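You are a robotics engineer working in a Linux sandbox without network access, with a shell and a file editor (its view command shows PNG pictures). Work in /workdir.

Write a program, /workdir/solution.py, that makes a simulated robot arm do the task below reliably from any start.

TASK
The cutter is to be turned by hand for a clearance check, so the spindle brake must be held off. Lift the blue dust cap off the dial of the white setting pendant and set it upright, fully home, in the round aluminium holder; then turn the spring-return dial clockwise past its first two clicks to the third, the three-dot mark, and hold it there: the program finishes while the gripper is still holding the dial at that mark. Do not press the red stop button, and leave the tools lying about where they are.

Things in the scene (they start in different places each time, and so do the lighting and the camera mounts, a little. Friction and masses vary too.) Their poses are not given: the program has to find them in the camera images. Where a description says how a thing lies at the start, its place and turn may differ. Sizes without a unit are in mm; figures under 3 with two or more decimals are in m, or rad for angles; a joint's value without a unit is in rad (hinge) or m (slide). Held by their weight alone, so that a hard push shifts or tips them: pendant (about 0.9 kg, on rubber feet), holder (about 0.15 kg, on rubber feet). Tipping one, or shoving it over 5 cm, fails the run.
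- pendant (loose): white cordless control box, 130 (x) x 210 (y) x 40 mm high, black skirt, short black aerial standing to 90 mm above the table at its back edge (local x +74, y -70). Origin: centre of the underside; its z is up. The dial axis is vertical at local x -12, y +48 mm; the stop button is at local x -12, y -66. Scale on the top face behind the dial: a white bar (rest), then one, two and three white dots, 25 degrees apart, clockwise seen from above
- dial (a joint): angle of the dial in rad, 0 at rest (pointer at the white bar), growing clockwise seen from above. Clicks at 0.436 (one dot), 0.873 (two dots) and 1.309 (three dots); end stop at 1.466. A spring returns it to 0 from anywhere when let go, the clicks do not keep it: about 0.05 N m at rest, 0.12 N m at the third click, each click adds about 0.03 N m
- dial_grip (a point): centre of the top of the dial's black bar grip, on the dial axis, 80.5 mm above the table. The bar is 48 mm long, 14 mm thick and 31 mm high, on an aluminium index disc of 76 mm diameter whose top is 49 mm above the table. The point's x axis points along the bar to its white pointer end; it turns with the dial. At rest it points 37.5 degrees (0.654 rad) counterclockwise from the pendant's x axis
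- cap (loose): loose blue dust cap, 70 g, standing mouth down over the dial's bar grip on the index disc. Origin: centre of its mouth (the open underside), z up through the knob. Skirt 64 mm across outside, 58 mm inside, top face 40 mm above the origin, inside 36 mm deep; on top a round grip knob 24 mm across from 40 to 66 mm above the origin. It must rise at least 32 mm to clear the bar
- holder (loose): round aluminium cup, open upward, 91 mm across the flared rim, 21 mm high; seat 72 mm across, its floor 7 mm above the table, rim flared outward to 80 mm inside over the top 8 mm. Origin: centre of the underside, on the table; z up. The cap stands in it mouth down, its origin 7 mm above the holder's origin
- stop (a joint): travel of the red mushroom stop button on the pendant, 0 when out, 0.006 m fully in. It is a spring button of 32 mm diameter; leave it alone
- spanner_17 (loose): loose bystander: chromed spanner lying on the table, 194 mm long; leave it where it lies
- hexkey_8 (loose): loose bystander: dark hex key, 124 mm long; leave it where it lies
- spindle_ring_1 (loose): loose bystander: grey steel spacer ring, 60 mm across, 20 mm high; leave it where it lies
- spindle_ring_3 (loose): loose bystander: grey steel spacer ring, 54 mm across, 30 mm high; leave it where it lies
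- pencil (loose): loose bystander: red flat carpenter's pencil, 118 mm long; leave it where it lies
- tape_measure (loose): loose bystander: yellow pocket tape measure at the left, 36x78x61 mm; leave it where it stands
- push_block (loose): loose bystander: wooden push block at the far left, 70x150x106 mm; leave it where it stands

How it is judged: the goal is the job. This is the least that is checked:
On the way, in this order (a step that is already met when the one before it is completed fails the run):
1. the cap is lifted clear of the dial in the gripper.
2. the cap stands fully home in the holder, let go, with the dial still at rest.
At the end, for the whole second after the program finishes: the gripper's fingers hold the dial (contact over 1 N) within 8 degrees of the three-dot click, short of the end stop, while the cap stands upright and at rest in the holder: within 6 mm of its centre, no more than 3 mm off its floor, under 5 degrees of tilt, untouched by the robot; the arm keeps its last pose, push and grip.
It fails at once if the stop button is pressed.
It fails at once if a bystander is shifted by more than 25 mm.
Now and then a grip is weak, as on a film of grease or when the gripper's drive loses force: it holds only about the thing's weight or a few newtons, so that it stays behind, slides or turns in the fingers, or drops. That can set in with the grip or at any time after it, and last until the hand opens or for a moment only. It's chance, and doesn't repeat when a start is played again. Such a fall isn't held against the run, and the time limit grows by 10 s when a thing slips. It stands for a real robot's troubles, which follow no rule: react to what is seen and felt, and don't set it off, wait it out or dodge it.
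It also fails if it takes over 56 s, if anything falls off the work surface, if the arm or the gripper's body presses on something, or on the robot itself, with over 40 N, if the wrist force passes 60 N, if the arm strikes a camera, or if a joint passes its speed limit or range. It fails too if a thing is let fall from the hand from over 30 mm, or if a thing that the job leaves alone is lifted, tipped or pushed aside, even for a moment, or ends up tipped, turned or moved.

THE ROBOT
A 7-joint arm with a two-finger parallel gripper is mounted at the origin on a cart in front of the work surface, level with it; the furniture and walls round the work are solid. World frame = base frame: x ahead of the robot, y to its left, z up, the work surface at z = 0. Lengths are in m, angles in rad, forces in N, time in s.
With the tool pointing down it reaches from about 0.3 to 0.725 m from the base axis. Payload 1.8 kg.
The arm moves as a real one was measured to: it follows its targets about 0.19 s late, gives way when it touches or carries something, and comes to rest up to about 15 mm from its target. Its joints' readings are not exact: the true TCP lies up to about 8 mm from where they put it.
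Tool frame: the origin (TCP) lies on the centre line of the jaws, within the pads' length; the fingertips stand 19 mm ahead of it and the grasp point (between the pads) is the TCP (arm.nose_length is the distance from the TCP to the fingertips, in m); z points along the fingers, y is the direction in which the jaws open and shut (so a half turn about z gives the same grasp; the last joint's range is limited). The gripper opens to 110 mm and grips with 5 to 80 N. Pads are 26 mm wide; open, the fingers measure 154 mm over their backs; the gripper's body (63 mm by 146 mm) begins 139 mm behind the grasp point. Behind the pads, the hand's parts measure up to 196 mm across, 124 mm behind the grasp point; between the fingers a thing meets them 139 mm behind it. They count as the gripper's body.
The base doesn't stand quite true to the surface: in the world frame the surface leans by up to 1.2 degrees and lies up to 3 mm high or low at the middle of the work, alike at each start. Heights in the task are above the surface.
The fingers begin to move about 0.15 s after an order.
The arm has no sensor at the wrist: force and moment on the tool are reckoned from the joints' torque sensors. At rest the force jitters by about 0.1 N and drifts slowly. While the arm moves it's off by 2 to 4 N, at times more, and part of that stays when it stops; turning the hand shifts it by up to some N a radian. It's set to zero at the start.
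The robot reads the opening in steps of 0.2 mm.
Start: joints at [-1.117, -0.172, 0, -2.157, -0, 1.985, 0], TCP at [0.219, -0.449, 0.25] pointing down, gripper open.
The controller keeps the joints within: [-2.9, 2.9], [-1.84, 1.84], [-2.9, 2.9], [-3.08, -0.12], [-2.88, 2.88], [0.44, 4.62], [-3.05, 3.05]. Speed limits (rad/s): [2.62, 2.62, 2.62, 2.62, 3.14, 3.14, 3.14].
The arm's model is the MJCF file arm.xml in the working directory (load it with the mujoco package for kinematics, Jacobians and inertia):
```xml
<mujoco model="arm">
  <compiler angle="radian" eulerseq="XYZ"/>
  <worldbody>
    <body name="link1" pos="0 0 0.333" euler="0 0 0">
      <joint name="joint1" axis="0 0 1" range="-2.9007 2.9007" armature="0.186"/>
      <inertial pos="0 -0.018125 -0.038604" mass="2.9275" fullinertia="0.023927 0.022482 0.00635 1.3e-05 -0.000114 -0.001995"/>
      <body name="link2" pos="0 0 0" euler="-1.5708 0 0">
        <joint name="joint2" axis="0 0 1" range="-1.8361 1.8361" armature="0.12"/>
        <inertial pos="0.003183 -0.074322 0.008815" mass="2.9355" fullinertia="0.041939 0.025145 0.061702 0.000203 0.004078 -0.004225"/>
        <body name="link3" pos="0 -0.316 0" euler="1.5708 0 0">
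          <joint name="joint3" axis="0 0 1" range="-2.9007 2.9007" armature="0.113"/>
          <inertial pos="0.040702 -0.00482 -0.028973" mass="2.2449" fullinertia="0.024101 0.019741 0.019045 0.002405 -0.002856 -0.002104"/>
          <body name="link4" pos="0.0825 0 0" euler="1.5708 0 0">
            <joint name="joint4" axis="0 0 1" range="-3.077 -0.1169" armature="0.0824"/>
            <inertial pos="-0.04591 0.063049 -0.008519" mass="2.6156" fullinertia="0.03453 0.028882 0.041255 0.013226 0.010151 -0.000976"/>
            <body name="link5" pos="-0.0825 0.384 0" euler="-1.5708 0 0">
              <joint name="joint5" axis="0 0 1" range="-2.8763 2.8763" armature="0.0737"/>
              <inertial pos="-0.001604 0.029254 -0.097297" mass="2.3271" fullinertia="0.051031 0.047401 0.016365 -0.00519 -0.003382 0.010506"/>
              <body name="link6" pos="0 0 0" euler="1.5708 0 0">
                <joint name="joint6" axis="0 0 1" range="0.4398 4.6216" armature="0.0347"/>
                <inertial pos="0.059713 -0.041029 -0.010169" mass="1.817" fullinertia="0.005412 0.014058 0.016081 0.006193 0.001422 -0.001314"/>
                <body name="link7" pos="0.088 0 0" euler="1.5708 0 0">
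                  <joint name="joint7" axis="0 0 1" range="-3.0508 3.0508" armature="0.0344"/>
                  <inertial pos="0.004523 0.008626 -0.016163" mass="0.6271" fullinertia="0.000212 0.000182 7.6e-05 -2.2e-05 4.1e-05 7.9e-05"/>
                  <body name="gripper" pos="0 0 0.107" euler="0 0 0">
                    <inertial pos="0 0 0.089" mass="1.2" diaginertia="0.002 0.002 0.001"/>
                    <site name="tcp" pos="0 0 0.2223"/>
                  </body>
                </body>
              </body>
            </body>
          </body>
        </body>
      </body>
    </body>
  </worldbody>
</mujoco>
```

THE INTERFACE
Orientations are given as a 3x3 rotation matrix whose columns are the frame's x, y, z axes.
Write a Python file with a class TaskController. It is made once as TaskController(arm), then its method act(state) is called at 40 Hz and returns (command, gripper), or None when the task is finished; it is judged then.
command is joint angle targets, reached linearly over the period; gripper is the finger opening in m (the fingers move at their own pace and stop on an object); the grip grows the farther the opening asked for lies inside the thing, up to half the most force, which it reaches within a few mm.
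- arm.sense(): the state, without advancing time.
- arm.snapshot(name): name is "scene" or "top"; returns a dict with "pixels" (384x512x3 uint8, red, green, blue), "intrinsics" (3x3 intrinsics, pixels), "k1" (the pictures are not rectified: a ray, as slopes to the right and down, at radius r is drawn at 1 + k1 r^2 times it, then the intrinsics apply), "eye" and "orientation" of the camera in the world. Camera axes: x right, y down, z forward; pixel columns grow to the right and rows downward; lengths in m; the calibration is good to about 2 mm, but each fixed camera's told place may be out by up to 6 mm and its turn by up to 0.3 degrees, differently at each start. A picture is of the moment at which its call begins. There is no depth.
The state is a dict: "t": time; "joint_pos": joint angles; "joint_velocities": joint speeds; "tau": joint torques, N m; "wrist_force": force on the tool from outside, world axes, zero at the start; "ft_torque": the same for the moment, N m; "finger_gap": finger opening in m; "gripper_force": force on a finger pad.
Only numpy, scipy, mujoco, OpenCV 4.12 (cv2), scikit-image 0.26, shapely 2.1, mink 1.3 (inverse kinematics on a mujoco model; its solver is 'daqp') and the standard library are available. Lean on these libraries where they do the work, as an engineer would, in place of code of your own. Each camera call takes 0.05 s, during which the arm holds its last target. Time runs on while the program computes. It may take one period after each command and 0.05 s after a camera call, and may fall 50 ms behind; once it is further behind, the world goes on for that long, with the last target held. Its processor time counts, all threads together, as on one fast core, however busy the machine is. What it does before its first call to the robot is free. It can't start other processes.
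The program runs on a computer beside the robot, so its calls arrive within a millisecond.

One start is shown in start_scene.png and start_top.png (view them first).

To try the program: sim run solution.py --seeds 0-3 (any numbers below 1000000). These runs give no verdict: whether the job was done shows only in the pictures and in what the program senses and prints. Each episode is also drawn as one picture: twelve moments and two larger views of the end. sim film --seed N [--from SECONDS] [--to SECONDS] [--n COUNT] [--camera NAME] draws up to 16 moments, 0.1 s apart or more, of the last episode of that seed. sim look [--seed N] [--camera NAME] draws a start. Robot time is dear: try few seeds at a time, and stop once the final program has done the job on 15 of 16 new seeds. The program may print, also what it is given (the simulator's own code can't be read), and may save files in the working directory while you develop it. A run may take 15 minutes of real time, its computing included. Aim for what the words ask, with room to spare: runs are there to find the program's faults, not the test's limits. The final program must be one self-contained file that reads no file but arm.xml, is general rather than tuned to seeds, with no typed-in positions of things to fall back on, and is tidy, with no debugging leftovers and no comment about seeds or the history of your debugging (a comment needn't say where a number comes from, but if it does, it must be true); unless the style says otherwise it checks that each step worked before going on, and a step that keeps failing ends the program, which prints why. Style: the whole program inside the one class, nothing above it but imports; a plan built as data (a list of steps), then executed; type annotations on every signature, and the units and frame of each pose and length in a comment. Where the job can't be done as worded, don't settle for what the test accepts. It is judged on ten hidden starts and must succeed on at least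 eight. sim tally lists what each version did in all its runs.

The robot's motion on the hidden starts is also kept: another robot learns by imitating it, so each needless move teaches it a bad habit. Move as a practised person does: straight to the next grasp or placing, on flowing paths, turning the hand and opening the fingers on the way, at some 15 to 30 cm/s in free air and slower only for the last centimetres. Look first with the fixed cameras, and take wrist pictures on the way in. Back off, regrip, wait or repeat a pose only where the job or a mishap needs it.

View /workdir/start_scene.png

View /workdir/start_top.png

```bash
cd /workdir; ls -la; cat arm.xml | head -5; sim --help; sim run --help; sim look --help; sim film --help; nproc; python -V
```

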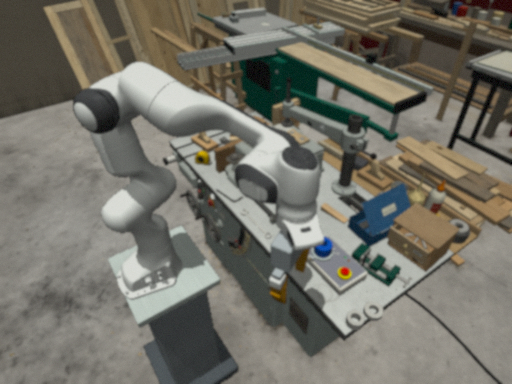

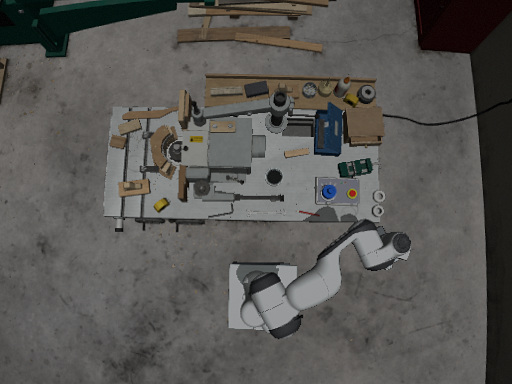

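```text
total 600
drwxr-xr-x  3 agent agent   4096 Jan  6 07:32 .
drwxr-xr-x 23 root  root    4096 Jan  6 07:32 ..
-rw-r--r--  1 agent agent   2519 Jan  1  1970 arm.xml
drwxr-xr-x  2 agent agent   4096 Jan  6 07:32 pics
-rw-r--r--  1 agent agent 324721 Jan  1  1970 start_scene.png
-rw-r--r--  1 agent agent 266604 Jan  1  1970 start_top.png
<mujoco model="arm">
  <compiler angle="radian" eulerseq="XYZ"/>
  <worldbody>
    <body name="link1" pos="0 0 0.333" euler="0 0 0">
      <joint name="joint1" axis="0 0 1" range="-2.9007 2.9007" armature="0.186"/>
usage: sim [-h] {run,look,film,tally} ...

positional arguments:
  {run,look,film,tally}

options:
  -h, --help            show this help message and exit
usage: sim run [-h] [--seeds SEEDS] [--film] program

positional arguments:
  program

options:
  -h, --help     show this help message and exit
  --seeds SEEDS
  --film
usage: sim look [-h] [--seed SEED] [--camera CAMERA]

options:
  -h, --help       show this help message and exit
  --seed SEED
  --camera CAMERA
usage: sim film [-h] [--seed SEED] [--from START] [--to STOP] [--n N]
                [--camera CAMERA]

options:
  -h, --help       show this help message and exit
  --seed SEED
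  --from START
  --to STOP
  --n N
  --camera CAMERA
4
Python 3.13.15
```

```bash
cd /workdir; mkdir -p d; cat > probe.py <<'E'
import numpy as np, pickle, time, os
class TaskController:
    def __init__(s, arm):
        s.arm=arm
        print([a for a in dir(arm) if not a.startswith('_')], arm.nose_length)
    def act(s, st):
        d={n:[s.arm.snapshot(n) for _ in range(3)] for n in ('top','scene')}
        d['st']=st
        for n in ('top','scene'):
            print({k:np.round(v,4).tolist() for k,v in d[n][0].items() if k!='pixels'})
        k=len([f for f in os.listdir('d') if f.startswith('p')])
        pickle.dump(d,open(f'd/p{time.time_ns()}.pk','wb'))
        print(st)
        return None
E
sim run probe.py --seeds 0-7; ls d pics; sim look --seed 1; sim look --seed 1 --camera foo
```

```text
seed 0: ran (1.6 s)
  peaks (forces smoothed over 0.04 s; joint_speed as a share of its limit): {'wrist_N': 0.08, 'joint_speed': 0.0}
  printed:
    ['MotionError', 'nose_length', 'sense', 'snapshot'] 0.019
    {'intrinsics': [[452.803, 0.0, 254.5932], [0.0, 452.803, 187.2277], [0.0, 0.0, 1.0]], 'k1': -0.1808, 'eye': [0.169, 0.0301, 2.1534], 'orientation': [[0.0025, -0.9874, 0.1585], [-0.9999, -0.0008, 0.0108], [-0.0105, -0.1586, -0.9873]]}
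    {'intrinsics': [[361.7107, 0.0, 265.0086], [0.0, 361.7107, 192.0868], [0.0, 0.0, 1.0]], 'k1': -0.021, 'eye': [-0.1382, -0.9143, 1.0141], 'orientation': [[0.8144, -0.3999, 0.4204], [-0.5785, -0.5026, 0.6425], [-0.0456, -0.7664, -0.6407]]}
    {'t': 0.0, 'joint_pos': array([-1.11700231e+00, -1.69201181e-01,  4.28160960e-06, -2.15630709e+00,
            2.37522404e-07,  1.98487766e+00,  4.12494644e-06]), 'joint_velocities': array([-0.00183484, -0.00026984, -0.00152231,  0.00034514,  0.00077357,
            0.00283443,  0.00012893]), 'tau': array([ 2.10575718e-01, -2.68030642e+01,  8.64135453e-02,  2.54249531e+01,
            7.70407341e-01,  2.76540864e+00,  1.18481243e-02]), 'wrist_force': array([0., 0., 0.]), 'ft_torque': array([-0.00173904, -0.00112488, -0.0026158 ]), 'gripper_force': 0.0, 'finger_gap': 0.110556}
seed 1: ran (1.6 s)
  peaks (forces smoothed over 0.04 s; joint_speed as a share of its limit): {'wrist_N': 0.08, 'joint_speed': 0.0}
  printed:
    ['MotionError', 'nose_length', 'sense', 'snapshot'] 0.019
    {'intrinsics': [[452.803, 0.0, 254.5932], [0.0, 452.803, 187.2277], [0.0, 0.0, 1.0]], 'k1': -0.1808, 'eye': [0.1687, 0.0195, 2.1487], 'orientation': [[-0.0192, -0.9895, 0.1432], [-0.9997, 0.0207, 0.0093], [-0.0121, -0.143, -0.9896]]}
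    {'intrinsics': [[361.7107, 0.0, 265.0086], [0.0, 361.7107, 192.0868], [0.0, 0.0, 1.0]], 'k1': -0.021, 'eye': [-0.122, -0.8959, 1.0167], 'orientation': [[0.8194, -0.3794, 0.4296], [-0.5727, -0.513, 0.6394], [-0.0222, -0.77, -0.6377]]}
    {'t': 0.0, 'joint_pos': array([-1.11699964e+00, -1.69198736e-01,  5.61421833e-07, -2.15630975e+00,
            9.91083084e-07,  1.98488471e+00, -1.14773503e-06]), 'joint_velocities': array([-0.00157353,  0.00039379,  0.00188697,  0.00189103,  0.00099788,
            0.00147803,  0.00064088]), 'tau': array([ 2.11823931e-01, -2.67937763e+01,  9.08785748e-02,  2.54360093e+01,
            7.78680880e-01,  2.76897584e+00,  1.17027009e-02]), 'wrist_force': array([0., 0., 0.]), 'ft_torque': array([ 0.00258129, -0.00590588,  0.00174731]), 'gripper_force': 0.0, 'finger_gap': 0.110556}
seed 2: ran (1.6 s)
  peaks (forces smoothed over 0.04 s; joint_speed as a share of its limit): {'wrist_N': 0.08, 'joint_speed': 0.0}
  printed:
    ['MotionError', 'nose_length', 'sense', 'snapshot'] 0.019
    {'intrinsics': [[452.803, 0.0, 254.5932], [0.0, 452.803, 187.2277], [0.0, 0.0, 1.0]], 'k1': -0.1808, 'eye': [0.1555, 0.0116, 2.1777], 'orientation': [[-0.0293, -0.9872, 0.1567], [-0.9994, 0.0319, 0.0145], [-0.0193, -0.1562, -0.9875]]}
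    {'intrinsics': [[361.7107, 0.0, 265.0086], [0.0, 361.7107, 192.0868], [0.0, 0.0, 1.0]], 'k1': -0.021, 'eye': [-0.1427, -0.9147, 1.0228], 'orientation': [[0.8241, -0.3747, 0.4249], [-0.5662, -0.5229, 0.6371], [-0.0165, -0.7656, -0.6431]]}
    {'t': 0.0, 'joint_pos': array([-1.11699605e+00, -1.69198645e-01,  2.27710616e-06, -2.15630734e+00,
           -1.91118809e-06,  1.98488685e+00,  6.30052392e-07]), 'joint_velocities': array([ 1.06603812e-03,  1.10676034e-03,  1.02849511e-03, -9.57599230e-04,
            7.77288182e-04,  5.66248843e-04,  8.85077142e-05]), 'tau': array([ 2.10408161e-01, -2.68023015e+01,  7.69970820e-02,  2.54248518e+01,
            7.72951859e-01,  2.76603900e+00,  1.80179796e-03]), 'wrist_force': array([0., 0., 0.]), 'ft_torque': array([ 0.00065009,  0.00339156, -0.00184717]), 'gripper_force': 0.0, 'finger_gap': 0.110556}
seed 3: ran (1.6 s)
  peaks (forces smoothed over 0.04 s; joint_speed as a share of its limit): {'wrist_N': 0.08, 'joint_speed': 0.0}
  printed:
    ['MotionError', 'nose_length', 'sense', 'snapshot'] 0.019
    {'intrinsics': [[452.803, 0.0, 254.5932], [0.0, 452.803, 187.2277], [0.0, 0.0, 1.0]], 'k1': -0.1808, 'eye': [0.1706, 0.0112, 2.1724], 'orientation': [[-0.0125, -0.989, 0.1475], [-0.9998, 0.0145, 0.0125], [-0.0145, -0.1473, -0.989]]}
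    {'intrinsics': [[361.7107, 0.0, 265.0086], [0.0, 361.7107, 192.0868], [0.0, 0.0, 1.0]], 'k1': -0.021, 'eye': [-0.1331, -0.9031, 1.027], 'orientation': [[0.8393, -0.3464, 0.4191], [-0.5437, -0.5369, 0.6451], [0.0016, -0.7692, -0.639]]}
    {'t': 0.0, 'joint_pos': array([-1.11699864e+00, -1.69199125e-01, -3.87264326e-07, -2.15630764e+00,
            4.58137280e-06,  1.98488331e+00,  1.47121862e-06]), 'joint_velocities': array([ 1.33275779e-04,  1.45943585e-03, -3.95033175e-04, -5.41541417e-04,
           -8.84529441e-05, -9.65638206e-04, -1.44524084e-04]), 'tau': array([ 2.19837795e-01, -2.67983353e+01,  8.18461894e-02,  2.54163696e+01,
            7.72710391e-01,  2.77142992e+00,  1.36411242e-02]), 'wrist_force': array([0., 0., 0.]), 'ft_torque': array([-0.00171796, -0.00238828, -0.00365209]), 'gripper_force': 0.0, 'finger_gap': 0.110556}
seed 4: ran (1.6 s)
  peaks (forces smoothed over 0.04 s; joint_speed as a share of its limit): {'wrist_N': 0.08, 'joint_speed': 0.0}
  printed:
    ['MotionError', 'nose_length', 'sense', 'snapshot'] 0.019
    {'intrinsics': [[452.803, 0.0, 254.5932], [0.0, 452.803, 187.2277], [0.0, 0.0, 1.0]], 'k1': -0.1808, 'eye': [0.1709, 0.0177, 2.1453], 'orientation': [[-0.0327, -0.9868, 0.1589], [-0.9994, 0.0341, 0.0062], [-0.0115, -0.1586, -0.9873]]}
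    {'intrinsics': [[361.7107, 0.0, 265.0086], [0.0, 361.7107, 192.0868], [0.0, 0.0, 1.0]], 'k1': -0.021, 'eye': [-0.1264, -0.8924, 1.0385], 'orientation': [[0.8216, -0.3848, 0.4205], [-0.5697, -0.5325, 0.626], [-0.0169, -0.7539, -0.6567]]}
    {'t': 0.0, 'joint_pos': array([-1.11699901e+00, -1.69198624e-01,  1.52382496e-06, -2.15630550e+00,
            1.54754066e-06,  1.98488313e+00, -4.31759707e-06]), 'joint_velocities': array([-0.00056455, -0.00032331, -0.00086276,  0.00076658,  0.0005969 ,
           -0.00023632, -0.00014916]), 'tau': array([ 2.13741283e-01, -2.68098183e+01,  7.84520914e-02,  2.54265551e+01,
            7.68485212e-01,  2.77826632e+00, -4.48193319e-04]), 'wrist_force': array([0., 0., 0.]), 'ft_torque': array([ 0.00678346, -0.00487216,  0.00728466]), 'gripper_force': 0.0, 'finger_gap': 0.110556}
seed 5: ran (1.6 s)
  peaks (forces smoothed over 0.04 s; joint_speed as a share of its limit): {'wrist_N': 0.08, 'joint_speed': 0.0}
  printed:
    ['MotionError', 'nose_length', 'sense', 'snapshot'] 0.019
    {'intrinsics': [[452.803, 0.0, 254.5932], [0.0, 452.803, 187.2277], [0.0, 0.0, 1.0]], 'k1': -0.1808, 'eye': [0.1458, 0.0175, 2.1757], 'orientation': [[-0.0198, -0.9864, 0.1629], [-0.9997, 0.0215, 0.0092], [-0.0126, -0.1627, -0.9866]]}
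    {'intrinsics': [[361.7107, 0.0, 265.0086], [0.0, 361.7107, 192.0868], [0.0, 0.0, 1.0]], 'k1': -0.021, 'eye': [-0.1313, -0.8866, 1.0156], 'orientation': [[0.8098, -0.389, 0.4392], [-0.5859, -0.497, 0.6401], [-0.0307, -0.7757, -0.6303]]}
    {'t': 0.0, 'joint_pos': array([-1.11699844e+00, -1.69201452e-01,  8.30194585e-07, -2.15631171e+00,
            2.05429136e-06,  1.98487977e+00, -5.12554982e-06]), 'joint_velocities': array([-0.00092437, -0.00111378,  0.00050101,  0.00031729,  0.00069921,
           -0.00213212, -0.00118521]), 'tau': array([ 2.17615240e-01, -2.68120742e+01,  8.69645938e-02,  2.54120944e+01,
            7.66809190e-01,  2.76373236e+00,  1.56383737e-02]), 'wrist_force': array([0., 0., 0.]), 'ft_torque': array([-0.00057328,  0.00153449,  0.0024598 ]), 'gripper_force': 0.0, 'finger_gap': 0.110556}
seed 6: ran (1.6 s)
  peaks (forces smoothed over 0.04 s; joint_speed as a share of its limit): {'wrist_N': 0.08, 'joint_speed': 0.0}
  printed:
    ['MotionError', 'nose_length', 'sense', 'snapshot'] 0.019
    {'intrinsics': [[452.803, 0.0, 254.5932], [0.0, 452.803, 187.2277], [0.0, 0.0, 1.0]], 'k1': -0.1808, 'eye': [0.1536, -0.0012, 2.1762], 'orientation': [[0.0235, -0.9877, 0.1543], [-0.9997, -0.0216, 0.0144], [-0.0109, -0.1546, -0.9879]]}
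    {'intrinsics': [[361.7107, 0.0, 265.0086], [0.0, 361.7107, 192.0868], [0.0, 0.0, 1.0]], 'k1': -0.021, 'eye': [-0.1201, -0.8867, 1.0395], 'orientation': [[0.8147, -0.3955, 0.4241], [-0.5789, -0.511, 0.6354], [-0.0346, -0.7632, -0.6452]]}
    {'t': 0.0, 'joint_pos': array([-1.11700255e+00, -1.69201890e-01,  7.33842888e-07, -2.15630879e+00,
           -2.79770969e-06,  1.98488639e+00, -5.10072749e-07]), 'joint_velocities': array([ 6.99075052e-05, -4.63195228e-04, -6.12627892e-04,  8.98757538e-04,
            2.75249171e-04, -3.45492692e-04,  2.00694226e-05]), 'tau': array([ 2.21617868e-01, -2.67942576e+01,  8.68099215e-02,  2.54266192e+01,
            7.62705106e-01,  2.77079985e+00,  5.21807404e-03]), 'wrist_force': array([0., 0., 0.]), 'ft_torque': array([0.00298434, 0.00108603, 0.00138416]), 'gripper_force': 0.0, 'finger_gap': 0.110556}
seed 7: ran (1.6 s)
  peaks (forces smoothed over 0.04 s; joint_speed as a share of its limit): {'wrist_N': 0.08, 'joint_speed': 0.0}
  printed:
    ['MotionError', 'nose_length', 'sense', 'snapshot'] 0.019
    {'intrinsics': [[452.803, 0.0, 254.5932], [0.0, 452.803, 187.2277], [0.0, 0.0, 1.0]], 'k1': -0.1808, 'eye': [0.17, 0.0284, 2.1456], 'orientation': [[-0.0154, -0.9885, 0.1504], [-0.9999, 0.0149, -0.0042], [0.0019, -0.1504, -0.9886]]}
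    {'intrinsics': [[361.7107, 0.0, 265.0086], [0.0, 361.7107, 192.0868], [0.0, 0.0, 1.0]], 'k1': -0.021, 'eye': [-0.1522, -0.9076, 1.0114], 'orientation': [[0.8031, -0.3935, 0.4474], [-0.595, -0.4891, 0.6377], [-0.0321, -0.7784, -0.627]]}
    {'t': 0.0, 'joint_pos': array([-1.11700157e+00, -1.69198533e-01,  1.65460865e-07, -2.15631273e+00,
            1.56904497e-06,  1.98488064e+00, -6.50291483e-07]), 'joint_velocities': array([ 3.29967748e-05,  6.27082433e-04,  1.42404505e-03, -6.78969948e-04,
            5.70037385e-04,  8.20727966e-04, -8.18327926e-04]), 'tau': array([ 2.29633556e-01, -2.68087418e+01,  7.13627195e-02,  2.54352142e+01,
            7.67802314e-01,  2.75542321e+00,  1.25307649e-02]), 'wrist_force': array([0., 0., 0.]), 'ft_torque': array([-0.00364291,  0.0024396 ,  0.00660903]), 'gripper_force': 0.0, 'finger_gap': 0.110556}
8 run
d:
p1799220749467027698.pk
p1799220749533396354.pk
p1799220749560371773.pk
p1799220749630073309.pk
p1799220758816124751.pk
p1799220758849726069.pk
p1799220758953795083.pk
p1799220759756927075.pk

pics:
picture: /workdir/pics/look_1.png
refused: cameras: scene, top
```

```bash
cd /workdir; cat > v.py <<'E'
import numpy as np, pickle, glob, cv2
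def proj(c,P):
    p=(np.asarray(P)-c['eye'])@np.array(c['orientation']); s=p[...,:2]/p[...,2:]
    s=s*(1+c['k1']*(s**2).sum(-1,keepdims=True)); K=np.array(c['intrinsics'])
    return s*K[0,0]+K[:2,2]
def ortho(c,z,x0=.25,x1=.75,y0=-.65,y1=.15,r=.001):
    X,Y=np.meshgrid(np.arange(x1,x0,-r),np.arange(y1,y0,-r),indexing='ij')
    uv=proj(c,np.stack([X,Y,X*0+z],-1)).astype(np.float32)
    return cv2.remap(c['pixels'],uv[...,0],uv[...,1],cv2.INTER_CUBIC)
if __name__=='__main__':
    D=[pickle.load(open(f,'rb')) for f in sorted(glob.glob('d/p*.pk'))]
    im=[cv2.resize(d['top'][0]['pixels'][140:230,245:395],None,fx=6,fy=6,interpolation=cv2.INTER_CUBIC) for d in D]
    cv2.imwrite('a.png',np.vstack([np.hstack(im[i:i+2]) for i in range(0,8,2)])[...,::-1])
    im=[cv2.resize(d['scene'][0]['pixels'][180:320,240:400],None,fx=4,fy=4,interpolation=cv2.INTER_CUBIC) for d in D]
    cv2.imwrite('b.png',np.vstack([np.hstack(im[i:i+3]) for i in range(0,6,3)])[...,::-1])
    for n in ('top','scene'):
        a=np.array([c['pixels'] for c in D[0][n]]).astype(float); print(n,(a[0]-a[1]).std())
E
python v.py
```

View /workdir/a.png

View /workdir/b.png

View /workdir/pics/look_1.png

```text
top 1.0038130140074775
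scene 2.6473250632718823
```

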